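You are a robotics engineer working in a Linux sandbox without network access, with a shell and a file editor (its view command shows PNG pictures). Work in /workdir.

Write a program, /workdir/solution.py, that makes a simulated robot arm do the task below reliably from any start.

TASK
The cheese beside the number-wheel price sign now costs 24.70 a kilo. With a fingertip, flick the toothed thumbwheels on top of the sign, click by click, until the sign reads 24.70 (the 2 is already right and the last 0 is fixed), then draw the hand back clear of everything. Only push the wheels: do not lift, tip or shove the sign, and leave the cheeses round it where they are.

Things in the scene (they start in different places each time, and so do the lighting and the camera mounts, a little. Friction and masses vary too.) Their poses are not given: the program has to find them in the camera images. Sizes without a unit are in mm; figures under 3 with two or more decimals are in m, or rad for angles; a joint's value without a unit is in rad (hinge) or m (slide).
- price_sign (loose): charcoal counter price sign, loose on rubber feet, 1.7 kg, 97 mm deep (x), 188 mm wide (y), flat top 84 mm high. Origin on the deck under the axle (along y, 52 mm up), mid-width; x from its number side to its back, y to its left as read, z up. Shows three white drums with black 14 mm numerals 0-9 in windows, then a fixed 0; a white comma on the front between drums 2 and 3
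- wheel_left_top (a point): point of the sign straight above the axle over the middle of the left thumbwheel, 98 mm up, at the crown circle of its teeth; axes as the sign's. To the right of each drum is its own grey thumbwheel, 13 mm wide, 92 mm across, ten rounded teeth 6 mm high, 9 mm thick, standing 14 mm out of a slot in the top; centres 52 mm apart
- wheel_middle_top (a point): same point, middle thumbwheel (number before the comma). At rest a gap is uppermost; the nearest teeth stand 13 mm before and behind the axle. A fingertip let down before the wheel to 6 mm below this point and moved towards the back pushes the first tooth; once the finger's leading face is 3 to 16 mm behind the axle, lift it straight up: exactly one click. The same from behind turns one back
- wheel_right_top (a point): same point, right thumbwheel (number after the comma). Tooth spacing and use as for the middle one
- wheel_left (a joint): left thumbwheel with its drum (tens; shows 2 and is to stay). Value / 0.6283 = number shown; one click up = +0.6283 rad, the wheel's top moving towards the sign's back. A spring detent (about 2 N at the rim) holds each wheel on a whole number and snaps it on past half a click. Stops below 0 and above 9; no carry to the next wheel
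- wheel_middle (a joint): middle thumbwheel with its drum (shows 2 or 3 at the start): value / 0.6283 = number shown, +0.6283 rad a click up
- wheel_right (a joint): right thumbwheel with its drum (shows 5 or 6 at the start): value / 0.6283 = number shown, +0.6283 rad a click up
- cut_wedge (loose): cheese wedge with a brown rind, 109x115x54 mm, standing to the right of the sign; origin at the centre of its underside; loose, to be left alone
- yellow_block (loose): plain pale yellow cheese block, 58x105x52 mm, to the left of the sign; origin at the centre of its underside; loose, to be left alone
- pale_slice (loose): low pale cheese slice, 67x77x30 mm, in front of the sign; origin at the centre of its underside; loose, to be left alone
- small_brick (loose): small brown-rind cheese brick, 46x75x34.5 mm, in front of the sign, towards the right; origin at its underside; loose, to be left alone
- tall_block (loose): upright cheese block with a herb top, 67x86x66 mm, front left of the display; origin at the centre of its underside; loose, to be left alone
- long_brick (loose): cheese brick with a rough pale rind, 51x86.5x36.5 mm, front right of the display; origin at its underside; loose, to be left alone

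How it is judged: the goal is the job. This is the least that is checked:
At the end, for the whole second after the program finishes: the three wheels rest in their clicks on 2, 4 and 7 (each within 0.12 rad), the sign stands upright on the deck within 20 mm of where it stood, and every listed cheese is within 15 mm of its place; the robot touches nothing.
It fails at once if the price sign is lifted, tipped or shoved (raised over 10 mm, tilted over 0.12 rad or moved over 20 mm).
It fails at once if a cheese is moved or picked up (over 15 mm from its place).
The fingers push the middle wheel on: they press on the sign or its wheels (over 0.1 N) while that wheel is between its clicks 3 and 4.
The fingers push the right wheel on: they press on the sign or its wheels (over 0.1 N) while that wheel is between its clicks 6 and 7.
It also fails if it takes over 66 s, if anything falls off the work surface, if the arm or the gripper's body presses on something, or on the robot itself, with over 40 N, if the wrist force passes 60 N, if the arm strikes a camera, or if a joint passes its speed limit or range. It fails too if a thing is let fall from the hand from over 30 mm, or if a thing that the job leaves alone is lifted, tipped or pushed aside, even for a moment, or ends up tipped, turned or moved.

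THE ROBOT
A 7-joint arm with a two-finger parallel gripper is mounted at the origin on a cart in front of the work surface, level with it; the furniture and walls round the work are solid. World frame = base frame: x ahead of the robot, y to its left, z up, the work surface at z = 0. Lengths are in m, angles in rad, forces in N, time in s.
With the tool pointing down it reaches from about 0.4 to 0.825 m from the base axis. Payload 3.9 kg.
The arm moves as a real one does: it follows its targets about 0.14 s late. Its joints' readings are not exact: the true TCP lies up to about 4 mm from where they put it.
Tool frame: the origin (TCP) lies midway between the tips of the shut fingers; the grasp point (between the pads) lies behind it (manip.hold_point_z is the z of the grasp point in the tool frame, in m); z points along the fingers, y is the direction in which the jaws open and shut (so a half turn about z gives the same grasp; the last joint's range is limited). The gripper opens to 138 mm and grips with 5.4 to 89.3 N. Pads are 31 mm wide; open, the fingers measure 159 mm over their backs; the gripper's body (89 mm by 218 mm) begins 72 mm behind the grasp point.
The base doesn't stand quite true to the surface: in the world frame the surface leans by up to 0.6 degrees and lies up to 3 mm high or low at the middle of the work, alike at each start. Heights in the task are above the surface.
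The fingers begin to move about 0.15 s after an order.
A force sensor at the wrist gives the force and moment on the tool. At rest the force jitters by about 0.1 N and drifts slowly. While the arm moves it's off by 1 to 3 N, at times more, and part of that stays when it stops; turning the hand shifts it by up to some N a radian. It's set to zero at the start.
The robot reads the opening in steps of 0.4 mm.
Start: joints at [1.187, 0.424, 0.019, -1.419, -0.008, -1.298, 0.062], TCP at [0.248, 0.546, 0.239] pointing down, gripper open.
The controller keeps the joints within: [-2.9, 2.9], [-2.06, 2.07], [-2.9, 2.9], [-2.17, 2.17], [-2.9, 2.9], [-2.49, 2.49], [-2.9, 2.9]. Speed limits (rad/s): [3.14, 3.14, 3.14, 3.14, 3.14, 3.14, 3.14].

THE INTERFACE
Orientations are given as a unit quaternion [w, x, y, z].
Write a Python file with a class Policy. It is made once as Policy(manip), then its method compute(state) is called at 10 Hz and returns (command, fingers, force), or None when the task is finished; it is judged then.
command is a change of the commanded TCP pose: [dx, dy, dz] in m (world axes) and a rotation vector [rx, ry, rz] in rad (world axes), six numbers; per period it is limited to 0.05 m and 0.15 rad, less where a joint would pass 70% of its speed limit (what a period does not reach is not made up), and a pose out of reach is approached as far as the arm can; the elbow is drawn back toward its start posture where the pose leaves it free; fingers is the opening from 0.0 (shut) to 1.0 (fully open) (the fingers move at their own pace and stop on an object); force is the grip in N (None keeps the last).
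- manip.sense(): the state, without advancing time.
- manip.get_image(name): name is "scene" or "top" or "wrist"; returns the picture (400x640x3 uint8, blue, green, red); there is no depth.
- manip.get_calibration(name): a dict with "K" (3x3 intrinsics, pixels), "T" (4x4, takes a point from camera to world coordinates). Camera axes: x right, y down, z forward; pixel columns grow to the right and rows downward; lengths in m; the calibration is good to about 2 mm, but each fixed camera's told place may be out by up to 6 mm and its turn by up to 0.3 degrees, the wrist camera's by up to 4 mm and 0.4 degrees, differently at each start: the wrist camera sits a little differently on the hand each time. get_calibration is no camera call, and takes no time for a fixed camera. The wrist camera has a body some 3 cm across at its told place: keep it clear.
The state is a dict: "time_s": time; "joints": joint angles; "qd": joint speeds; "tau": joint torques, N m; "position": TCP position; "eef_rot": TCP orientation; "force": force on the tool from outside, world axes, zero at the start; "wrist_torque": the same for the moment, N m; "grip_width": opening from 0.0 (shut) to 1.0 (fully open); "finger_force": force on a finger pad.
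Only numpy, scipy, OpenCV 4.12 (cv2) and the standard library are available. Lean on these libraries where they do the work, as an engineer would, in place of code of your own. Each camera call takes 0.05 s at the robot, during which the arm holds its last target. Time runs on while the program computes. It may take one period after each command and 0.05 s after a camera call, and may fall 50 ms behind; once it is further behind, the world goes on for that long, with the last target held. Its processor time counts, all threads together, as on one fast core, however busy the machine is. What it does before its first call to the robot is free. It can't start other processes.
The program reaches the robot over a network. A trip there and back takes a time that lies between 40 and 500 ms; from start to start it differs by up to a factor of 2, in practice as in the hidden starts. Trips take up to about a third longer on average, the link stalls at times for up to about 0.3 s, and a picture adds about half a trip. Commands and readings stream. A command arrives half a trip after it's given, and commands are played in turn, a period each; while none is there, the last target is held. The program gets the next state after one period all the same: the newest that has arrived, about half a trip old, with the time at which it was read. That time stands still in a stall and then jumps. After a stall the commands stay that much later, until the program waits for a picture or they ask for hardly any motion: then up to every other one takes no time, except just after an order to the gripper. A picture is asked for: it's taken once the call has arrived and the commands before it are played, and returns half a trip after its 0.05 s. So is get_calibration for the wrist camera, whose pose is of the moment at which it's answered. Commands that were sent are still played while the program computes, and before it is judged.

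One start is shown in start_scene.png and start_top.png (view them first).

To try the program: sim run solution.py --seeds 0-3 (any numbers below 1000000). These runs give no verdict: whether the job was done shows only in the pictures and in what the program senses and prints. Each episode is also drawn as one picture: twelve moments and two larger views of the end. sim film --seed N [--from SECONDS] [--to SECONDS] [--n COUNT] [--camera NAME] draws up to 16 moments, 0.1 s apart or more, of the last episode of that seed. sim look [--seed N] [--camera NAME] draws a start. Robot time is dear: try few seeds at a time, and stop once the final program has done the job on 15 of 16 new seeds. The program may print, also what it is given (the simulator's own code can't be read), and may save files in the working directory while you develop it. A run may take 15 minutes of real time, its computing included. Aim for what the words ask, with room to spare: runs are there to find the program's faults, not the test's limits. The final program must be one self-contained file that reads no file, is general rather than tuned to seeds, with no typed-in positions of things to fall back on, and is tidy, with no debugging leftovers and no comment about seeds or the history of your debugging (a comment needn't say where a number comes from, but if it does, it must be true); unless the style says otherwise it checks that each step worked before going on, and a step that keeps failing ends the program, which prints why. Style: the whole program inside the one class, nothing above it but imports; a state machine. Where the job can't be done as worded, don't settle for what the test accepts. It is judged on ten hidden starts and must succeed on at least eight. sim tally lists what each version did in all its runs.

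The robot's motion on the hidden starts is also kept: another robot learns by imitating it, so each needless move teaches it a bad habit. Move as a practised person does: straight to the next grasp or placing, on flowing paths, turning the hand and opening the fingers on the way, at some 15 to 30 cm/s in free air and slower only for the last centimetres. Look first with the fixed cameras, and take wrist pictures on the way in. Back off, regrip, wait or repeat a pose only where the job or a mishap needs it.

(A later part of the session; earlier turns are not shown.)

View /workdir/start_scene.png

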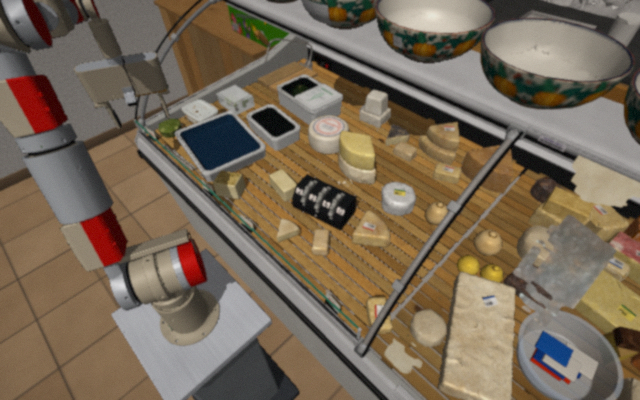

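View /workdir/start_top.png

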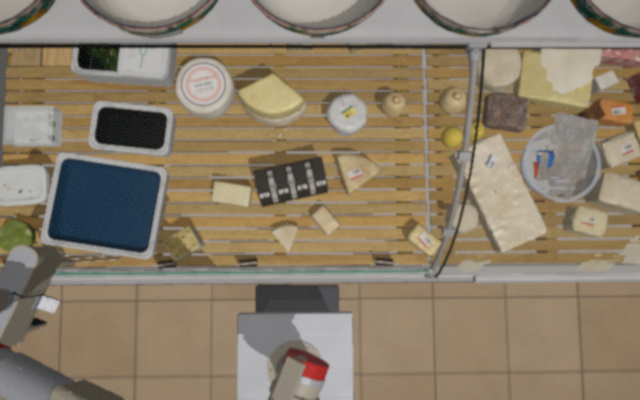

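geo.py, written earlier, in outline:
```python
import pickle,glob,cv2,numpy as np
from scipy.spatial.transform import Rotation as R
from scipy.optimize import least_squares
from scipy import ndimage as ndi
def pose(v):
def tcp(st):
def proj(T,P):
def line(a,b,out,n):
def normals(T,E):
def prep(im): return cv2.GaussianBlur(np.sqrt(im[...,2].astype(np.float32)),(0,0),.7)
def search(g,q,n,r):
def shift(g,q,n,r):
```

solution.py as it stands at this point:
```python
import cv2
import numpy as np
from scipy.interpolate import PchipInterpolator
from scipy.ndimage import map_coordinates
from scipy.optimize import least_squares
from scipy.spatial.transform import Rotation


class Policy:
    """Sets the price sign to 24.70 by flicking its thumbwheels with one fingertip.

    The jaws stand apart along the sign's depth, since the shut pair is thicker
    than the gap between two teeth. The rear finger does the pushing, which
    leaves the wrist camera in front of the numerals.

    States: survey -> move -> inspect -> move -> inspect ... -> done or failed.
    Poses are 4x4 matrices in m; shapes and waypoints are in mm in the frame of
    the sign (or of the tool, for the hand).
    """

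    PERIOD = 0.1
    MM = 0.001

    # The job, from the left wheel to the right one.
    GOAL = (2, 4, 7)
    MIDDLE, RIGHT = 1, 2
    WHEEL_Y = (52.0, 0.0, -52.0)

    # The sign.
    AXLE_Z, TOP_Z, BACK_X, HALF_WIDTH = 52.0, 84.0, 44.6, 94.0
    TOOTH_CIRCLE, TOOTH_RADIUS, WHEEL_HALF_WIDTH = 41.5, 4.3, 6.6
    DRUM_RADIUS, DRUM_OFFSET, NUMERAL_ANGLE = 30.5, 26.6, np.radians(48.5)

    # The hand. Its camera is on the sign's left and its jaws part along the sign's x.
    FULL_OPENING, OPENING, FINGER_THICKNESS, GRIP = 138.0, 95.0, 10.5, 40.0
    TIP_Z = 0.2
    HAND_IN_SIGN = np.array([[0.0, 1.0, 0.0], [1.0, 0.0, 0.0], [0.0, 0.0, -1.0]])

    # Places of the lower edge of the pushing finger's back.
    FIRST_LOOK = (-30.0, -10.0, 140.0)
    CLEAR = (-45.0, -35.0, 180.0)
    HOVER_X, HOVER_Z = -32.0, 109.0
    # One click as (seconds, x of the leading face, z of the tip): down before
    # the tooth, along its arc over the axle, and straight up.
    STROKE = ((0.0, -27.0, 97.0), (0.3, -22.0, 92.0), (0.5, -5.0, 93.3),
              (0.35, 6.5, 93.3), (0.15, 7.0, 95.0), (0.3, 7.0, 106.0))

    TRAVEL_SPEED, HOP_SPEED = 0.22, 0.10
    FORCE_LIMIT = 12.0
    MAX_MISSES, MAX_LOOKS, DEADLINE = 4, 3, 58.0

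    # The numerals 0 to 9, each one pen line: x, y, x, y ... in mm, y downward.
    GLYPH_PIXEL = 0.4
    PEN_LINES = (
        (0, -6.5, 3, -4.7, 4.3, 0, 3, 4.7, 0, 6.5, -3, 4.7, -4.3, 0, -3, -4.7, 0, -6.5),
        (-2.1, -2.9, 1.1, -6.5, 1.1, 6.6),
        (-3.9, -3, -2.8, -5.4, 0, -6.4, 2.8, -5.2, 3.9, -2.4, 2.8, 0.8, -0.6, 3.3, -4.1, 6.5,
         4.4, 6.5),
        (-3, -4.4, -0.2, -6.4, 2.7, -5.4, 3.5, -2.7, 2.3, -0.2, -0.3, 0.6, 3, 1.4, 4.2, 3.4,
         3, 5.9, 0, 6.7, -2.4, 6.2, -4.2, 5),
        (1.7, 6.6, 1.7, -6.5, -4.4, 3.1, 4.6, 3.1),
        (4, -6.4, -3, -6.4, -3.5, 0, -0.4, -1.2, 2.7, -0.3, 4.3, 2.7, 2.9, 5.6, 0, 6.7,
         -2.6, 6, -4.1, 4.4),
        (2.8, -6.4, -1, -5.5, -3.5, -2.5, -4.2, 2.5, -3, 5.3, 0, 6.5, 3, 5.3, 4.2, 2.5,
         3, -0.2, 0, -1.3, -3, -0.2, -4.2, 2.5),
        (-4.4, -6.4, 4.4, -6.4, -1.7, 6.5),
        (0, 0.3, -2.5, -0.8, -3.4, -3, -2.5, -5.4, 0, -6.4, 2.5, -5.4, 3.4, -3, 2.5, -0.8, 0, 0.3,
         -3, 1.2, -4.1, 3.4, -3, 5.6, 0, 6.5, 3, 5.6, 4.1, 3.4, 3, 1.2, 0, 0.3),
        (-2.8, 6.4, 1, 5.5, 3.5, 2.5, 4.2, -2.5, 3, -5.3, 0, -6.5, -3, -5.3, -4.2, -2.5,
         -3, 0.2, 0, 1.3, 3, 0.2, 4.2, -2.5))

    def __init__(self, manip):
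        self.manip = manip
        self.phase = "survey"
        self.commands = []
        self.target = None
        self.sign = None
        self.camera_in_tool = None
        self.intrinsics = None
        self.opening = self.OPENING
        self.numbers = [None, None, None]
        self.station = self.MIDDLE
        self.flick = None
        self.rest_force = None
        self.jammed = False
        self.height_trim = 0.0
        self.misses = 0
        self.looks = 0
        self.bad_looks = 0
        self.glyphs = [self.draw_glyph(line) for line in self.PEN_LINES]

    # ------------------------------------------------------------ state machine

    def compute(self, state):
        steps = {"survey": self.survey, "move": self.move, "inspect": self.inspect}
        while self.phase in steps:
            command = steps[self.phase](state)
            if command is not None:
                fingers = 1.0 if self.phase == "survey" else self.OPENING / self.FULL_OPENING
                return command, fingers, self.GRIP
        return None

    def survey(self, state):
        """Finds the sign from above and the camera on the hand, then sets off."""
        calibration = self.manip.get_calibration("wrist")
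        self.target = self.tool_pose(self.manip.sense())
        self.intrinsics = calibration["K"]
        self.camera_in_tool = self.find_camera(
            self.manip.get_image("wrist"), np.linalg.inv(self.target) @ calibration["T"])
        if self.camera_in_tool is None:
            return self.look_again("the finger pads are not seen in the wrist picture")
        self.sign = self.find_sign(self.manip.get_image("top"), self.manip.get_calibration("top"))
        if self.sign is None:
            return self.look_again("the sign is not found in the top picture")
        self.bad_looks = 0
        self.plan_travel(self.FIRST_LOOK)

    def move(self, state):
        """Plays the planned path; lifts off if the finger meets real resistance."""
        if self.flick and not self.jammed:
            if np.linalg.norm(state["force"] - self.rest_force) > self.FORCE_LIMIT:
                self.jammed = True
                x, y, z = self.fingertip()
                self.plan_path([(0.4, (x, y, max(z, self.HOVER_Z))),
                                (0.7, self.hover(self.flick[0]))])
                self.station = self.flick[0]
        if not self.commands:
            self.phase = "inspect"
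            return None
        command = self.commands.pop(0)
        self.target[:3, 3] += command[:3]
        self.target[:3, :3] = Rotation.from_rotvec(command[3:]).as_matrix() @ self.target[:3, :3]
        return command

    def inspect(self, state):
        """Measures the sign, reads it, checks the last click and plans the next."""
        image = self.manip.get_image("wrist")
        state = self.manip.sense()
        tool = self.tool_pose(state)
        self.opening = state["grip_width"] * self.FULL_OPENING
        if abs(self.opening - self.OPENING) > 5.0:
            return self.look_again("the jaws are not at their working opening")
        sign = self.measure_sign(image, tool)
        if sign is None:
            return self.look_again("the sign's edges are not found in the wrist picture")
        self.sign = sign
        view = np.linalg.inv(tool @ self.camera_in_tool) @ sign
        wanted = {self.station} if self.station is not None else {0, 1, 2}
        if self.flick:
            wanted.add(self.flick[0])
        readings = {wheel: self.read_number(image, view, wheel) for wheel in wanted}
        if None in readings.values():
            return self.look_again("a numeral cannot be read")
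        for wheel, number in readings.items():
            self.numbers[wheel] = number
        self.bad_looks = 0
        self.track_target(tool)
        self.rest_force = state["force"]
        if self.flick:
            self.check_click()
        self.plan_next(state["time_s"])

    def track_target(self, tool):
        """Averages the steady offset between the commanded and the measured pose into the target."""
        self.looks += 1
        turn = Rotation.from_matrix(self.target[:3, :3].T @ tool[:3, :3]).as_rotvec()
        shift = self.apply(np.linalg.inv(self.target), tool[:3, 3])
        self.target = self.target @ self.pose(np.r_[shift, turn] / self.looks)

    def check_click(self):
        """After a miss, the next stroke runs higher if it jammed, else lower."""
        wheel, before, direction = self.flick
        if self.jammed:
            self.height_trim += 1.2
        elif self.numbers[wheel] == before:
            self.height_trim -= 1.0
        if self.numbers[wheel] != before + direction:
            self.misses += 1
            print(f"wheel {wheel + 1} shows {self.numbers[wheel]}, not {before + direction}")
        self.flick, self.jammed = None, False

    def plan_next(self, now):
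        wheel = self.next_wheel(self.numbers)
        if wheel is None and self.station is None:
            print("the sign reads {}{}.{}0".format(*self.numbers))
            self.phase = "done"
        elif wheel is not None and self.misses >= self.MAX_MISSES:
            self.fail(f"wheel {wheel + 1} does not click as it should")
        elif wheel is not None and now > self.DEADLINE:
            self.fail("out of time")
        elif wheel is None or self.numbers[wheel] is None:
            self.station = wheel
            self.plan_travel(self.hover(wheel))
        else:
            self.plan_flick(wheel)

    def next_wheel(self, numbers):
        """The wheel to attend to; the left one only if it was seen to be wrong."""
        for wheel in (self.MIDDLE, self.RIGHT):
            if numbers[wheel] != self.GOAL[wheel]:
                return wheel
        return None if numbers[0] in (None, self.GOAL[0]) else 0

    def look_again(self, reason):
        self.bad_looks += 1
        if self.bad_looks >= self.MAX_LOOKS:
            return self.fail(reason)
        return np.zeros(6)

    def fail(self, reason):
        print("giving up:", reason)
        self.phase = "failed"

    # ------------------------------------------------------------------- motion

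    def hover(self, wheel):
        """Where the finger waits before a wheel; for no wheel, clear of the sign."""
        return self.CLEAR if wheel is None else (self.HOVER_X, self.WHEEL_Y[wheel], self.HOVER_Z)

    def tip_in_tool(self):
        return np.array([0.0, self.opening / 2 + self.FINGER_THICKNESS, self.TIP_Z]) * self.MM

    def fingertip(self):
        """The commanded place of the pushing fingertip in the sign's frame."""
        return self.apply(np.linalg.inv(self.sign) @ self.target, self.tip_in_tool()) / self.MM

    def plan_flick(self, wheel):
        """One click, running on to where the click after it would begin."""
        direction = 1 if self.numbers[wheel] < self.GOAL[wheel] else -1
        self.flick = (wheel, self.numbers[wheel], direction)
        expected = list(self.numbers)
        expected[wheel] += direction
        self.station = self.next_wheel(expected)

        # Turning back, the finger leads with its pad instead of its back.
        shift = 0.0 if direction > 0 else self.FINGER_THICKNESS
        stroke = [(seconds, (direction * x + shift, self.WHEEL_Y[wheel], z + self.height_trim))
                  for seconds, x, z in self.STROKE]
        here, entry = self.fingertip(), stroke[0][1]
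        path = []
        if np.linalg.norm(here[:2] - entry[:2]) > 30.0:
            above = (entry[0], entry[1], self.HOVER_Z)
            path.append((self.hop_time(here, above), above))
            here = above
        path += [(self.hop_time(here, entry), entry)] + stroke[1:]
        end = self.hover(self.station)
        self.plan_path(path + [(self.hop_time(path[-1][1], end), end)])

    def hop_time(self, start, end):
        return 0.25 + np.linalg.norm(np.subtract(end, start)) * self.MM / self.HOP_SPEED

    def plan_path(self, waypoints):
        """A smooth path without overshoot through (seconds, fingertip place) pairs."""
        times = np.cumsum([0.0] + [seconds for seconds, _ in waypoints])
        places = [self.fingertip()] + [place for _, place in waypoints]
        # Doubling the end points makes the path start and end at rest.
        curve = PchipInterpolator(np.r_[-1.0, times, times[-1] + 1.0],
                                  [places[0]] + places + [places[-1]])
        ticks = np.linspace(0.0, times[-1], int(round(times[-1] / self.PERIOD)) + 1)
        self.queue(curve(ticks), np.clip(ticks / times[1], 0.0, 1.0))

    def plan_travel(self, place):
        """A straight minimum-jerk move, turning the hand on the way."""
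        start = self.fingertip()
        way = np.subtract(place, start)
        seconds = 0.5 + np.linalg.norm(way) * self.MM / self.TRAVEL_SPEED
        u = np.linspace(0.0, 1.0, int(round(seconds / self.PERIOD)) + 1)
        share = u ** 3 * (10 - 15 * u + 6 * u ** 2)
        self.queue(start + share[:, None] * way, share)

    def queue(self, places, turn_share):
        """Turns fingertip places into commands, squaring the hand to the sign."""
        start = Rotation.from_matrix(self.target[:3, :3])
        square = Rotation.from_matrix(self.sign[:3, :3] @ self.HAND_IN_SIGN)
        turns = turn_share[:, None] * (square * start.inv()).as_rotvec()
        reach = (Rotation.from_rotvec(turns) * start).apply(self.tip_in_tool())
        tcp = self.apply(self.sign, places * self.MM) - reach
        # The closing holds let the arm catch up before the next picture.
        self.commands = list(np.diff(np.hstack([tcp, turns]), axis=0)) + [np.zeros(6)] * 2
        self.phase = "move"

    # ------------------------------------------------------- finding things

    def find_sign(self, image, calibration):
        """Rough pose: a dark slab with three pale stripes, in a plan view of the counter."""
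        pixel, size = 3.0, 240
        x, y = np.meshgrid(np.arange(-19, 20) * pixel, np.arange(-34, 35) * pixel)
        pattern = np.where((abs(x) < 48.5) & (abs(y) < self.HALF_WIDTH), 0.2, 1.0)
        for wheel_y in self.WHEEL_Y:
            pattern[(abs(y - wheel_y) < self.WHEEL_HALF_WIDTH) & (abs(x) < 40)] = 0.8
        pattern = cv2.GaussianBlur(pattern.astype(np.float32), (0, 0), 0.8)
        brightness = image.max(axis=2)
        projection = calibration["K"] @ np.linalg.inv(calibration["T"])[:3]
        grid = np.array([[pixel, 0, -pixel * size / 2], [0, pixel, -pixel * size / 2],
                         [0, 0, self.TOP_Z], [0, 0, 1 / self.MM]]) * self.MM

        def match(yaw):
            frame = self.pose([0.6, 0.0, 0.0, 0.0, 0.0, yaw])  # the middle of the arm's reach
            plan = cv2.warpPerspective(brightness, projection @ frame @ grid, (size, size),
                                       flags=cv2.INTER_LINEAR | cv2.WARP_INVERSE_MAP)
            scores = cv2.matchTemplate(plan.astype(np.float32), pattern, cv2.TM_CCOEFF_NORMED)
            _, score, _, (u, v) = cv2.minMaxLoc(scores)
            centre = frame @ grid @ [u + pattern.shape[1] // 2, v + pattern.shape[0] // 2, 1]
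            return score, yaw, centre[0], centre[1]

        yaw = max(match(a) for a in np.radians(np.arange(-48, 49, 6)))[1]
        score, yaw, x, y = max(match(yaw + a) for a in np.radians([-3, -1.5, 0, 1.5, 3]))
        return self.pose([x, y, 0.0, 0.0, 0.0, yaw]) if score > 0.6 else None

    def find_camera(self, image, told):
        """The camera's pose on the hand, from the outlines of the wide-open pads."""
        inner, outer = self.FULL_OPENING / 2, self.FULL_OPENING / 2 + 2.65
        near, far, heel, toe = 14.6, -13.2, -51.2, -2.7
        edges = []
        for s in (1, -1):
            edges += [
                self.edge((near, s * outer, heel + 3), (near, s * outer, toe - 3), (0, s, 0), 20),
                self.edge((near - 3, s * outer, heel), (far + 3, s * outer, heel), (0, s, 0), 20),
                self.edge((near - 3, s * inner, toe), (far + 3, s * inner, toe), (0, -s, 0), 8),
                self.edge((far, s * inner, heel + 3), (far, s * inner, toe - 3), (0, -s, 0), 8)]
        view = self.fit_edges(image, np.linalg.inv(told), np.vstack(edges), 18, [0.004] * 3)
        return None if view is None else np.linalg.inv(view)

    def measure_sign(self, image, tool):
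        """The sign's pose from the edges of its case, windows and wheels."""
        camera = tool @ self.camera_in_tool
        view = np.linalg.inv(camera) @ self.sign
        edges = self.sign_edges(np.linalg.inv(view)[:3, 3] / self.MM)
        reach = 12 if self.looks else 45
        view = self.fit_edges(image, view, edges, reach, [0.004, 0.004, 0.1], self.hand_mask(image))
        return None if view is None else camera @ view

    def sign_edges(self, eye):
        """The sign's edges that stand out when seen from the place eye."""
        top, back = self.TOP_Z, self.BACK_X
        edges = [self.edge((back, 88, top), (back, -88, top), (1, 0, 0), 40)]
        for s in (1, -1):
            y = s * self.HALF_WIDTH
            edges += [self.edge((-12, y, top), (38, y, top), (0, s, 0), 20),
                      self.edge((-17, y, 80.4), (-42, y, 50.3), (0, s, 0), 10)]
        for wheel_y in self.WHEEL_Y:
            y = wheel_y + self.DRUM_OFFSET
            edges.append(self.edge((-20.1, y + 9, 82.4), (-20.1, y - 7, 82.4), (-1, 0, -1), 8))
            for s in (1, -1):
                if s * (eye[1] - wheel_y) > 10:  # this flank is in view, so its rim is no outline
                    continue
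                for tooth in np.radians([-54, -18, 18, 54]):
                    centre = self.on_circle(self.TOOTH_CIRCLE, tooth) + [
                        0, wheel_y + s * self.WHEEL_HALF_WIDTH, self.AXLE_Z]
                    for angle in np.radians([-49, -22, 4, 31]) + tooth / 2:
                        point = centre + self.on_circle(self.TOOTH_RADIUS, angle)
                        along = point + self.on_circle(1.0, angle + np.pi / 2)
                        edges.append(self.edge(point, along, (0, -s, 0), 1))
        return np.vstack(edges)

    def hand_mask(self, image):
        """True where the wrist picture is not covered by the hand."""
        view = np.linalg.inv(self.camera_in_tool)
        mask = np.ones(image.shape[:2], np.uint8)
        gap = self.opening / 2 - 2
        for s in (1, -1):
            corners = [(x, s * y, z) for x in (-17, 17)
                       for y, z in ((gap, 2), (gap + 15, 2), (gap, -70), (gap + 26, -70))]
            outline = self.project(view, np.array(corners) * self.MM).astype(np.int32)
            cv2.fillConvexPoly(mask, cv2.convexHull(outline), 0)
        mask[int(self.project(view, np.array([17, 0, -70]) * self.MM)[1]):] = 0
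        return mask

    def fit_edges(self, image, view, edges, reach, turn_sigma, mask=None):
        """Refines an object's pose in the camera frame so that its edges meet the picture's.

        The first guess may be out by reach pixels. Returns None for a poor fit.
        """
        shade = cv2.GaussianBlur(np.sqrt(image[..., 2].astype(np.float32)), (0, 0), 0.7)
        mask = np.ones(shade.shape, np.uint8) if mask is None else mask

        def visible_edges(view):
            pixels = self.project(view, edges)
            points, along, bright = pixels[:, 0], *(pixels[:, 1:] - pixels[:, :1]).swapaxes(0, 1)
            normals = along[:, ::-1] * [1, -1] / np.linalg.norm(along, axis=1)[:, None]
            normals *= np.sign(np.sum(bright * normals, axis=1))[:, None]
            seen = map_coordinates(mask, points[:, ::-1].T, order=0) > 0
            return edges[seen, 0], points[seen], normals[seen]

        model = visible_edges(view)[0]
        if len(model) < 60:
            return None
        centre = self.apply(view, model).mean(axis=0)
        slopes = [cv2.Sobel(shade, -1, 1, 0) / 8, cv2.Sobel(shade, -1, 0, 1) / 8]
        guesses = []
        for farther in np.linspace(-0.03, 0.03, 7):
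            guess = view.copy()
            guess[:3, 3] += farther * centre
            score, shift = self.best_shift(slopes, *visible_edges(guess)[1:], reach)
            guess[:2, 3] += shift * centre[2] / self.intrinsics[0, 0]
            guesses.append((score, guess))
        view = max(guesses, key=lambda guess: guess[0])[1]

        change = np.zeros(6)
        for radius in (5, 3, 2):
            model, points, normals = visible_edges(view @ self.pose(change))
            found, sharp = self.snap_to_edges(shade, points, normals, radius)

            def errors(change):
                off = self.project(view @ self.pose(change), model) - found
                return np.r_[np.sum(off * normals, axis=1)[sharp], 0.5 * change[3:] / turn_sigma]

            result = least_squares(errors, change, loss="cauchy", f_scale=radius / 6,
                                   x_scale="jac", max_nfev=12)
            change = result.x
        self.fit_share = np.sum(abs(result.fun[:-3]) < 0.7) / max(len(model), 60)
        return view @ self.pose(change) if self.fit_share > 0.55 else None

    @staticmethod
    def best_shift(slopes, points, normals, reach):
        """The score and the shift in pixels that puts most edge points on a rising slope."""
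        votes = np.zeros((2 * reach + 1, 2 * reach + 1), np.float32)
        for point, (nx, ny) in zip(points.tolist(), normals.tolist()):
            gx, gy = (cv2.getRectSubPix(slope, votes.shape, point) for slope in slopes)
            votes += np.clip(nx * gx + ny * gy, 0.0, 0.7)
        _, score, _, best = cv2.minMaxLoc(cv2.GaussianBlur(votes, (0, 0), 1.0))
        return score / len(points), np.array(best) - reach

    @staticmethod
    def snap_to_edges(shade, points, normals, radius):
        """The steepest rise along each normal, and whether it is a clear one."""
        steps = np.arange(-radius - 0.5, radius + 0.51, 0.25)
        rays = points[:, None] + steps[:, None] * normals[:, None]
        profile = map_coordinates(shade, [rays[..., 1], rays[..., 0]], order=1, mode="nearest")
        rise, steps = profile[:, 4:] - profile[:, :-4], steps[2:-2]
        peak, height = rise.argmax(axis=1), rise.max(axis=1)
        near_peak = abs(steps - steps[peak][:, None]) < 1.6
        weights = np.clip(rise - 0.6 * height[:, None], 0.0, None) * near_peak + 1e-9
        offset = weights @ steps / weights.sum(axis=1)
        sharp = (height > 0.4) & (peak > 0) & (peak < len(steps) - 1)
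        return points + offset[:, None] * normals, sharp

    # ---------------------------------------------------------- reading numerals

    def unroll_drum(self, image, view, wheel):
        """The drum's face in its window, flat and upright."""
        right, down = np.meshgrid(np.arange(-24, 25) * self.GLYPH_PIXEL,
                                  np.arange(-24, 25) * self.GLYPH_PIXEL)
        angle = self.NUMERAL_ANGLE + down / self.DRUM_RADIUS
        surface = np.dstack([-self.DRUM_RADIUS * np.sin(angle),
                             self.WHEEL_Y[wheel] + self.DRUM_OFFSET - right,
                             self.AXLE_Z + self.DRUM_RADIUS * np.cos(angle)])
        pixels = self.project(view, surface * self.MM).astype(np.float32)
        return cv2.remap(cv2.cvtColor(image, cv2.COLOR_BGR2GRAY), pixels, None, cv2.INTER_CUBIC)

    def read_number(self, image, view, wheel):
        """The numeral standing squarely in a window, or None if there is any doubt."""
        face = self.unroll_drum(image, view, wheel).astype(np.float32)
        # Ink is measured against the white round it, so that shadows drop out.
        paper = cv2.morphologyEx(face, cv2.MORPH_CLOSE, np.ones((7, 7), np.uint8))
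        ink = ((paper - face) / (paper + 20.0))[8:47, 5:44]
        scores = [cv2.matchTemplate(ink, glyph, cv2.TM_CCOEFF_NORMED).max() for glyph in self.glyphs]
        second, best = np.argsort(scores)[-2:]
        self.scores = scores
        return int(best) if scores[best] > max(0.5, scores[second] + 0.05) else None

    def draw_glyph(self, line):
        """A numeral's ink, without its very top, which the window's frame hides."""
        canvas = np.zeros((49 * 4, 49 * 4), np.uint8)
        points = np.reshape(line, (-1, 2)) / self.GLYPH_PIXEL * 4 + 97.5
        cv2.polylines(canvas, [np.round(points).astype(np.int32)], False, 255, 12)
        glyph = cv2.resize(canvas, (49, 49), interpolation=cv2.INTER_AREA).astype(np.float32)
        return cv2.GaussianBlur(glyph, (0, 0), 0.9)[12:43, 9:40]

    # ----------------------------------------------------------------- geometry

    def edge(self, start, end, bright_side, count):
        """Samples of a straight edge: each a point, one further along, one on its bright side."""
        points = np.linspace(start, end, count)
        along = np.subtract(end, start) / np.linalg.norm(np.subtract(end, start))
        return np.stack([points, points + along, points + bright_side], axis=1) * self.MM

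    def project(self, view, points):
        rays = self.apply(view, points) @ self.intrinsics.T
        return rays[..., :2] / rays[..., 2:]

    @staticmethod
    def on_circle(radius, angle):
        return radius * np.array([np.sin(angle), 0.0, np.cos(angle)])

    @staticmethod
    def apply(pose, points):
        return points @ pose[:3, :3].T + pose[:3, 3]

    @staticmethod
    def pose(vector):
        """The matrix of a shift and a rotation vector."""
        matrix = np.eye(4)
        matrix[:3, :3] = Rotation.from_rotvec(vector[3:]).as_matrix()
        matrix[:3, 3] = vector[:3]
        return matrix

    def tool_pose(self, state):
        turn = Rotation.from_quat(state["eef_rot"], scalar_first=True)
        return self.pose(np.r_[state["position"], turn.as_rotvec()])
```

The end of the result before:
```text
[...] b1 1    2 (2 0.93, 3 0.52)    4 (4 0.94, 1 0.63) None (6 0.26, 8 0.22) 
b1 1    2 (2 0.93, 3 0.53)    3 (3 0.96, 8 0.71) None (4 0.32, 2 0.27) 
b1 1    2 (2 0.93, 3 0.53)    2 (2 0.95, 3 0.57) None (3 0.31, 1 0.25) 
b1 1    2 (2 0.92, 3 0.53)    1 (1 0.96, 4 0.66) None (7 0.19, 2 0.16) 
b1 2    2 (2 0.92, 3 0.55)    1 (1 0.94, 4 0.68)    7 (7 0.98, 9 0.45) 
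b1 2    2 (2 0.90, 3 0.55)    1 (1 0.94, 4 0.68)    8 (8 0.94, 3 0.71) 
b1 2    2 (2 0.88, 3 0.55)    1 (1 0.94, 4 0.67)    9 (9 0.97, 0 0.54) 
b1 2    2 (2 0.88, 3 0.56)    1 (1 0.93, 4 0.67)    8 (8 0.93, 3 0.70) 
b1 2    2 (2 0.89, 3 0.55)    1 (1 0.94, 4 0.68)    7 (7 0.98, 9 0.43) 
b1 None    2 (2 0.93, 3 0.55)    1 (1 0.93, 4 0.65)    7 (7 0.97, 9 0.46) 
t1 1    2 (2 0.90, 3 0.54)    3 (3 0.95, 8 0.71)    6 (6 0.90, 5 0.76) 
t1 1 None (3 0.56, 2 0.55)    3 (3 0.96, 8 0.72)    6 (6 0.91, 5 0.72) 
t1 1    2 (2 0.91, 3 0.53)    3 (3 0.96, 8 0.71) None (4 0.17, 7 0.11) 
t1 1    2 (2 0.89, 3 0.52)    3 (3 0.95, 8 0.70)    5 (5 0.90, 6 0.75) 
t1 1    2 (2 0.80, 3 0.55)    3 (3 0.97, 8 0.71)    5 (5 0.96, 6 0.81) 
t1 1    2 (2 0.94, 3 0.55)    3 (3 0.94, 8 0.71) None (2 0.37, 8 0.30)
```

```bash
cd /workdir; python3 - <<'E'
s=open('solution.py').read()
s=s.replace("max(0.5, scores[second] + 0.05)","max(0.65, scores[second] + 0.05)")
s=s.replace('''        self.sign = sign
        view''','''        self.sign = sign
        if self.sign_home is None:
            self.sign_home = sign[:3, 3]
        if np.linalg.norm(sign[:3, 3] - self.sign_home) > self.SHIFT_LIMIT:
            return self.fail("the sign has moved")
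        view''')
s=s.replace("        self.sign = None\n","        self.sign = None\n        self.sign_home = None\n")
s=s.replace("    FORCE_LIMIT = 12.0\n","    FORCE_LIMIT, SHIFT_LIMIT = 12.0, 0.012\n")
open('solution.py','w').write(s)
E
cat > dev_log.py <<'E'
class Policy(Logged):
    def read_number(s,im,v,w):
        n=super().read_number(im,v,w); print('    wheel',w,n,np.sort(s.scores)[-2:]); return n
E
cat > ct.py <<'E'
from geo import *
from solution import Policy
P=Policy(None);o=[]
for s in range(5,29):
    im=cv2.imread('d/top%d.png'%s);c=S[0]['top'][1];r=P.find_sign(im,c)
    print(s,None if r is None else (r[:2,3].round(3)*1000,round(np.degrees(np.arctan2(r[1,0],r[0,0])))))
    Kk=c['K'];q=(np.array([(x,y,.084,1) for x in(-.048,.048) for y in(-.094,.094)])@(np.linalg.inv(c['T'])@r).T)[:,:3]@Kk.T
    o.append(draw(im,q[:,:2]/q[:,2:],k=1)[80:300,170:490])
cv2.imwrite('v0.png',np.vstack([np.hstack(o[i:i+6]) for i in range(0,24,6)]))
E
python3 ct.py; cat solution.py dev_base.py dev_log.py > run.py; sim run run.py --seeds 3-5
```

View /workdir/v0.png

```text
5 (array([473., -60.]), 9)
6 (array([494., -31.]), -6)
7 (array([477.,  52.]), -3)
8 (array([464.,  91.]), 9)
9 (array([468.,  29.]), -15)
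10 (array([492.,  -6.]), -3)
11 (array([439., -10.]), -15)
12 (array([466.,  49.]), -10)
13 (array([496., -37.]), -3)
14 (array([485.,  73.]), 8)
15 (array([457.,  25.]), -2)
16 (array([492., -28.]), -4)
17 (array([472.,  62.]), 4)
18 (array([504., -49.]), 9)
19 (array([477.,  32.]), 4)
20 (array([501.,  24.]), -14)
21 (array([488., -88.]), 10)
22 (array([455., -67.]), 2)
23 (array([492.,  69.]), 0)
24 (array([517., -52.]), -10)
25 (array([464., -88.]), -6)
26 (array([470.,  42.]), -9)
27 (array([470.,  74.]), -14)
28 (array([465., -50.]), -3)
seed 3: ran (13.09 s)
  peaks (forces smoothed over 0.04 s; joint_speed as a share of its limit): {'wrist_N': 6.67, 'joint_speed': 0.37}
  printed:
    cam [-0.47  0.44  1.  ] [ 0.06 -0.16  0.14] 0.87
    t 4.4 sign [ 512.75 -125.04   93.5 ] [-0.48  0.1  -2.61] share 0.93 track [ 7.2  -4.06  5.65] qd 0.037 q4 -1.92
        wheel 1 3 [0.72 0.95]
    t 8.2 sign [ 511.88 -125.24   93.96] [-0.45  0.18 -2.61] share 0.91 track [-0.93 -1.53  0.86] qd 0.006 q4 -1.96
        wheel 1 4 [0.62 0.95]
        wheel 2 6 [0.74 0.94]
    t 11.7 sign [ 512.12 -124.43   94.12] [-0.47  0.08 -2.63] share 0.89 track [0.2  1.31 0.12] qd 0.011 q4 -1.92
        wheel 0 2 [0.53 0.89]
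        wheel 1 4 [0.6  0.92]
        wheel 2 7 [0.47 0.98]
    the sign reads 24.70
seed 4: ran (19.49 s)
  peaks (forces smoothed over 0.04 s; joint_speed as a share of its limit): {'wrist_N': 7.15, 'joint_speed': 0.39}
  printed:
    cam [ 0.1   2.19 -3.34] [ 0.02 -0.31  0.31] 0.89
    t 4.6 sign [ 519.26 -109.02   92.99] [-0.51 -0.03  5.39] share 0.89 track [ 7.34 -4.18  5.6 ] qd 0.031 q4 -1.93
        wheel 1 2 [0.55 0.9 ]
    t 8.1 sign [ 518.83 -108.96   93.15] [-0.52 -0.07  5.3 ] share 0.86 track [-0.31  0.2   0.77] qd 0.005 q4 -1.99
        wheel 1 3 [0.73 0.94]
    t 11.4 sign [ 518.72 -108.8    93.43] [-0.51  0.12  5.29] share 0.84 track [-1.07 -1.79  0.51] qd 0.013 q4 -1.95
        wheel 1 4 [0.64 0.96]
        wheel 2 5 [0.77 0.95]
    t 14.4 sign [ 518.69 -108.99   93.35] [-0.56  0.22  5.27] share 0.89 track [-0.04  0.34  0.28] qd 0.005 q4 -1.96
        wheel 2 6 [0.8  0.94]
    t 18.1 sign [ 518.78 -109.06   93.41] [-0.59 -0.14  5.29] share 0.85 track [-0.31  0.08  0.  ] qd 0.001 q4 -1.91
        wheel 0 2 [0.52 0.92]
        wheel 1 4 [0.66 0.95]
        wheel 2 7 [0.46 0.98]
    the sign reads 24.70
seed 5: ran (16.32 s)
  peaks (forces smoothed over 0.04 s; joint_speed as a share of its limit): {'wrist_N': 6.46, 'joint_speed': 0.4}
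  printed:
    cam [-1.16  3.62 -1.5 ] [-0.02 -0.28 -0.12] 0.92
    t 4.5 sign [511.08 -87.68  93.06] [-0.37  0.27  8.63] share 0.89 track [ 6.63 -3.78  6.04] qd 0.022 q4 -1.95
        wheel 1 2 [0.57 0.93]
    t 8.0 sign [510.69 -87.53  93.32] [-0.49  0.32  8.55] share 0.89 track [ 0.06 -0.18  0.36] qd 0.006 q4 -2.01
        wheel 1 3 [0.72 0.95]
    t 11.4 sign [510.48 -87.33  93.58] [-0.43  0.45  8.57] share 0.91 track [-0.71 -1.84  0.3 ] qd 0.004 q4 -1.97
        wheel 1 4 [0.66 0.96]
        wheel 2 6 [0.77 0.95]
    t 14.9 sign [510.15 -88.38  93.62] [-0.59  0.11  8.37] share 0.87 track [-0.7  -0.41  0.01] qd 0.011 q4 -1.93
        wheel 0 2 [0.55 0.94]
        wheel 1 4 [0.64 0.95]
        wheel 2 7 [0.42 0.98]
    the sign reads 24.70
seed 3 drawn, picture: /workdir/pics/film_12_3.png
seed 4 drawn, picture: /workdir/pics/film_12_4.png
seed 5 drawn, picture: /workdir/pics/film_12_5.png
3 run
```

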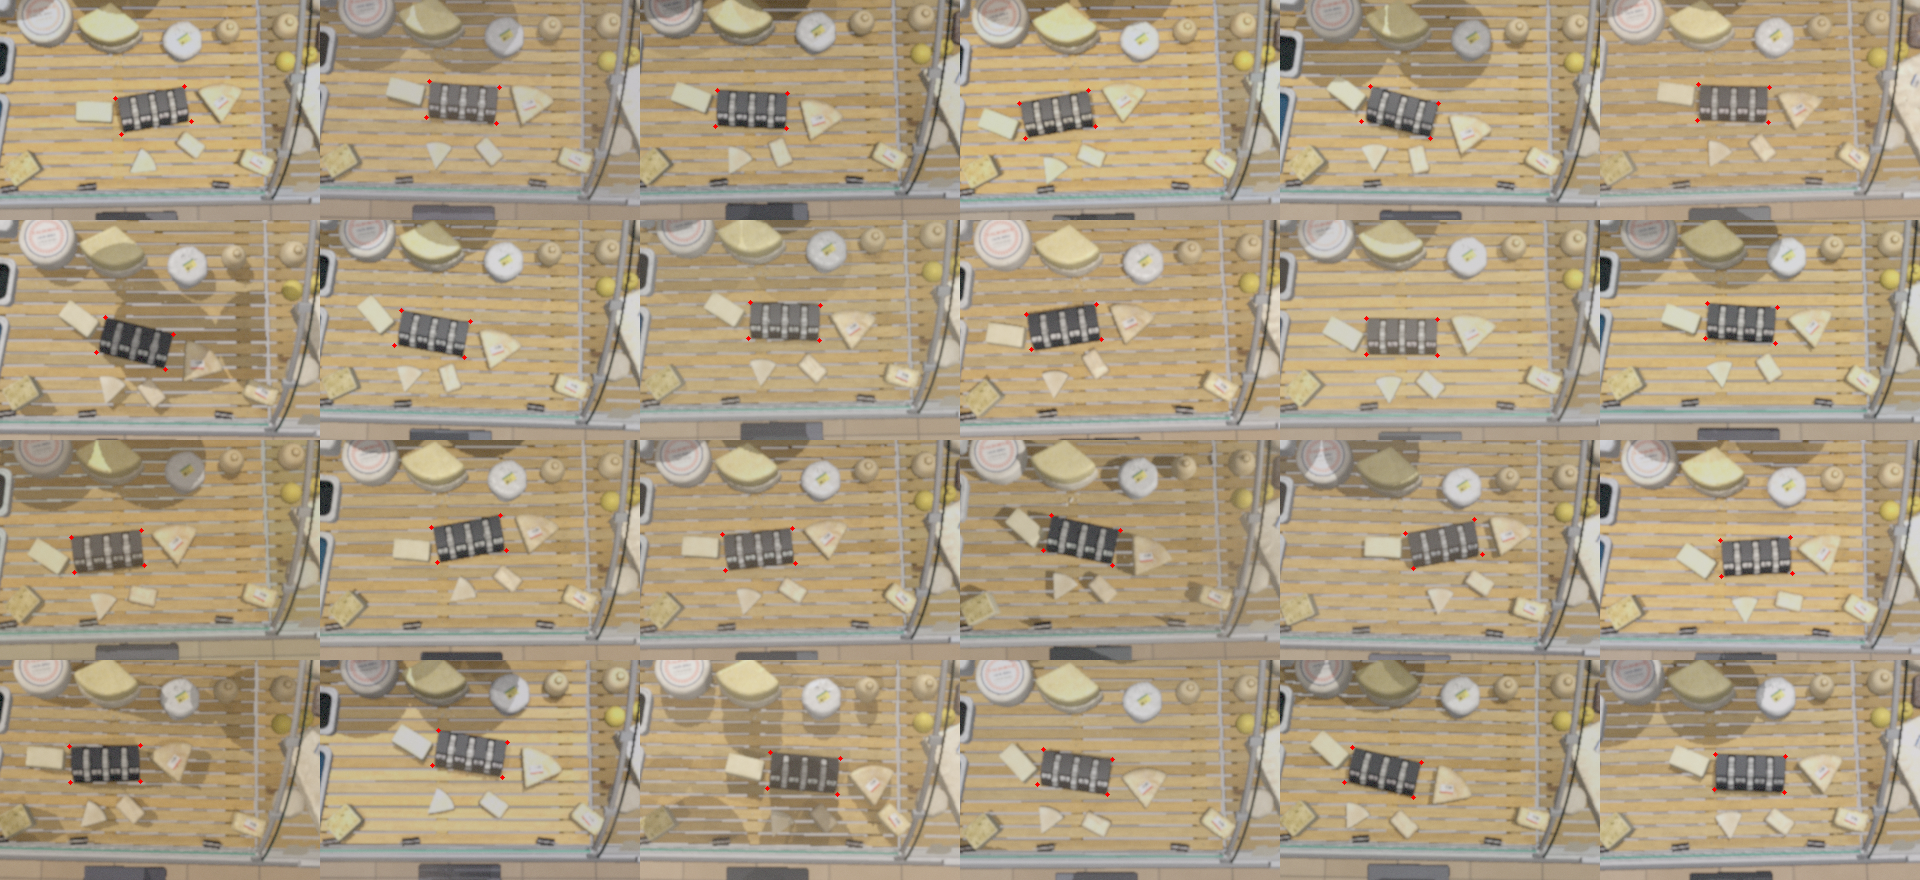

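```bash
cd /workdir; sim run run.py --seeds 11,20,21 ; cat > lz.py <<'E'
import pickle,glob,numpy as np,cv2
np.set_printoptions(suppress=True,precision=1,linewidth=170)
o=[]
for f in sorted(glob.glob('d/r*.pkl')):
    log,pics,C,K=pickle.load(open(f,'rb'))
    A=np.array([np.r_[l[1],l[0]['force'],l[0]['time_s']] for l in log])[30:]
    low=A[:,2]<97;idx=np.flatnonzero(low)
    for g in np.split(idx,np.flatnonzero(np.diff(idx)>3)+1):
        a=A[g];k=a[:,0].argmax()+1;x=np.maximum.accumulate(a[:k,0])
        print(f[-8:-4],'zmin %.1f'%a[:,2].min(),'xstart %.1f'%a[a[:,2]<96][0,0],'z@',np.interp([-17,-10,-5,0],x,a[:k,2]),'xend %.1f'%a[-1,0],'y',a[:,1].min().round(1),a[:,1].max().round(1),'Fz %.1f Fx %.1f'%(a[:,5].max(),a[:,3].min()))
    o.append(np.hstack([pics[0][0],pics[1][0],pics[-1][0]]))
cv2.imwrite('v0.png',np.vstack(o[-3:]))
E
python3 lz.py
```

View /workdir/v0.png

View /workdir/pics/film_12_4.png

```text
seed 11: ran (18.72 s)
  peaks (forces smoothed over 0.04 s; joint_speed as a share of its limit): {'wrist_N': 6.9, 'joint_speed': 0.3}
  printed:
    cam [-0.09 -2.06 -2.68] [-0.02 -0.64  0.13] 0.93
    t 4.0 sign [481.92 -30.54  93.91] [ -0.65   0.01 -13.96] share 0.94 track [ 6.56 -4.99  6.23] qd 0.005 q4 -2.03
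        wheel 1 2 [0.59 0.92]
    t 7.4 sign [481.31 -31.22  93.59] [ -0.69  -0.03 -14.08] share 0.93 track [0.01 2.33 0.18] qd 0.008 q4 -2.05
        wheel 1 3 [0.72 0.96]
    t 10.7 sign [481.74 -29.59  93.95] [ -0.59   0.2  -13.82] share 0.93 track [-0.27 -3.28  0.03] qd 0.018 q4 -2.08
        wheel 1 4 [0.67 0.97]
        wheel 2 5 [0.8  0.96]
    t 13.8 sign [481.47 -30.68  93.86] [ -0.6    0.26 -13.94] share 0.93 track [0.24 0.72 0.05] qd 0.006 q4 -2.08
        wheel 2 6 [0.78 0.94]
    t 17.4 sign [481.59 -30.11  93.92] [ -0.65   0.02 -13.9 ] share 0.92 track [ 0.06  1.43 -0.09] qd 0.011 q4 -2.00
        wheel 0 2 [0.56 0.94]
        wheel 1 4 [0.69 0.94]
        wheel 2 7 [0.5  0.98]
    the sign reads 24.70
seed 20: ran (16.47 s, 0.11 s of it while the program computed)
  peaks (forces smoothed over 0.04 s; joint_speed as a share of its limit): {'wrist_N': 8.71, 'joint_speed': 0.37}
  printed:
    cam [-0.47  0.31  0.99] [ 0.06 -0.2   0.11] 0.88
    t 4.5 sign [523.84 -13.49  93.67] [ -0.41   0.09 -12.8 ] share 0.94 track [ 6.44 -3.81  6.12] qd 0.009 q4 -1.93
        wheel 1 2 [0.49 0.87]
    t 8.0 sign [523.31 -15.7   93.25] [ -0.44   0.02 -13.21] share 0.94 track [-0.02 -0.91  0.35] qd 0.027 q4 -1.98
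        wheel 1 3 [0.7  0.94]
    t 11.4 sign [523.53 -12.93  93.44] [ -0.47   0.24 -12.8 ] share 0.95 track [-0.07 -1.15  0.08] qd 0.012 q4 -2.01
        wheel 1 4 [0.63 0.97]
        wheel 2 6 [0.73 0.9 ]
    t 15.0 sign [523.13 -13.64  93.87] [ -0.4   -0.12 -12.89] share 0.91 track [ 0.02  3.51 -0.08] qd 0.029 q4 -1.94
        wheel 0 2 [0.54 0.93]
        wheel 1 4 [0.66 0.94]
        wheel 2 7 [0.46 0.97]
    the sign reads 24.70
seed 21: ran (16.25 s, 0.05 s of it while the program computed)
  peaks (forces smoothed over 0.04 s; joint_speed as a share of its limit): {'wrist_N': 5.64, 'joint_speed': 0.41}
  printed:
    cam [0.64 1.57 0.71] [-0.   -0.62  0.09] 0.91
    t 4.5 sign [ 544.25 -124.61   92.85] [-0.31  0.23 11.64] share 0.93 track [ 7.48 -4.2   5.52] qd 0.035 q4 -1.84
        wheel 1 3 [0.74 0.92]
    t 8.2 sign [ 543.48 -124.4    93.28] [-0.35  0.51 11.64] share 0.89 track [-1.56 -2.07  1.03] qd 0.027 q4 -1.87
        wheel 1 4 [0.67 0.97]
        wheel 2 5 [0.81 0.96]
    t 11.2 sign [ 543.57 -124.68   93.12] [-0.34  0.51 11.54] share 0.91 track [-0.12  0.78  0.38] qd 0.008 q4 -1.87
        wheel 2 6 [0.76 0.94]
    t 14.8 sign [ 543.26 -124.64   93.59] [-0.45  0.37 11.49] share 0.87 track [-0.75  0.85 -0.  ] qd 0.001 q4 -1.83
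        wheel 0 2 [0.56 0.93]
        wheel 1 4 [0.67 0.94]
        wheel 2 7 [0.49 0.96]
    the sign reads 24.70
seed 11 drawn, picture: /workdir/pics/film_15_11.png
seed 20 drawn, picture: /workdir/pics/film_15_20.png
seed 21 drawn, picture: /workdir/pics/film_15_21.png
3 run
9128 zmin 90.3 xstart -25.3 z@ [92.  93.5 93.9 94.1] xend 6.0 y -0.7 0.6 Fz 2.0 Fx -3.2
9128 zmin 89.9 xstart -25.2 z@ [91.5 92.7 93.7 93.6] xend 6.5 y -51.9 -50.8 Fz 2.6 Fx -2.5
5585 zmin 89.9 xstart -24.8 z@ [91.5 92.9 93.4 93.7] xend 6.4 y -1.1 1.0 Fz 3.3 Fx -2.2
5585 zmin 90.1 xstart -25.9 z@ [91.5 92.8 93.3 93.5] xend 6.1 y -1.5 0.1 Fz 5.4 Fx -4.6
5585 zmin 89.8 xstart -25.1 z@ [91.2 92.7 93.2 93.2] xend 6.9 y -52.0 -50.4 Fz 6.0 Fx -3.6
9739 zmin 90.4 xstart -25.9 z@ [92.  93.6 93.9 93.9] xend 5.5 y -0.6 0.7 Fz 4.8 Fx -3.5
9739 zmin 90.0 xstart -26.0 z@ [91.8 93.1 93.5 93.6] xend 6.0 y -1.8 0.3 Fz 7.6 Fx -4.1
9739 zmin 90.1 xstart -26.1 z@ [91.5 93.  93.5 93.4] xend 6.5 y -52.1 -50.8 Fz 3.9 Fx -3.3
9739 zmin 89.7 xstart -25.7 z@ [91.5 92.9 93.3 93.2] xend 6.6 y -52.3 -50.8 Fz 5.6 Fx -4.1
4877 zmin 90.4 xstart -26.2 z@ [92.1 93.5 93.9 94. ] xend 5.4 y -0.7 1.1 Fz 4.8 Fx -4.7
4877 zmin 89.9 xstart -24.8 z@ [91.3 92.9 93.4 93.6] xend 7.2 y -52.9 -49.2 Fz 6.1 Fx -3.1
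4877 zmin 89.9 xstart -25.1 z@ [91.4 92.8 93.4 93.5] xend 7.0 y -52.2 -49.9 Fz 4.5 Fx -3.9
5882 zmin 90.0 xstart -25.4 z@ [91.5 92.9 93.4 93.6] xend 6.7 y -1.6 1.1 Fz 4.9 Fx -3.6
5882 zmin 90.3 xstart -25.5 z@ [91.4 92.6 93.2 93.5] xend 6.6 y -1.3 1.0 Fz 5.4 Fx -4.4
5882 zmin 90.2 xstart -26.4 z@ [91.7 92.8 93.4 93.5] xend 6.3 y -52.6 -51.1 Fz 5.8 Fx -5.2
8852 zmin 89.9 xstart -25.9 z@ [91.4 92.6 93.3 93.5] xend 6.4 y -1.0 1.8 Fz 5.0 Fx -4.4
8852 zmin 89.7 xstart -24.9 z@ [91.2 92.5 93.1 93.5] xend 6.6 y -3.0 0.0 Fz 4.8 Fx -4.5
8852 zmin 90.3 xstart -26.3 z@ [91.5 92.8 93.3 93.4] xend 6.6 y -52.5 -51.1 Fz 2.9 Fx -2.4
8852 zmin 89.7 xstart -25.0 z@ [91.3 92.7 93.1 93.3] xend 6.8 y -53.6 -51.4 Fz 6.2 Fx -3.2
```

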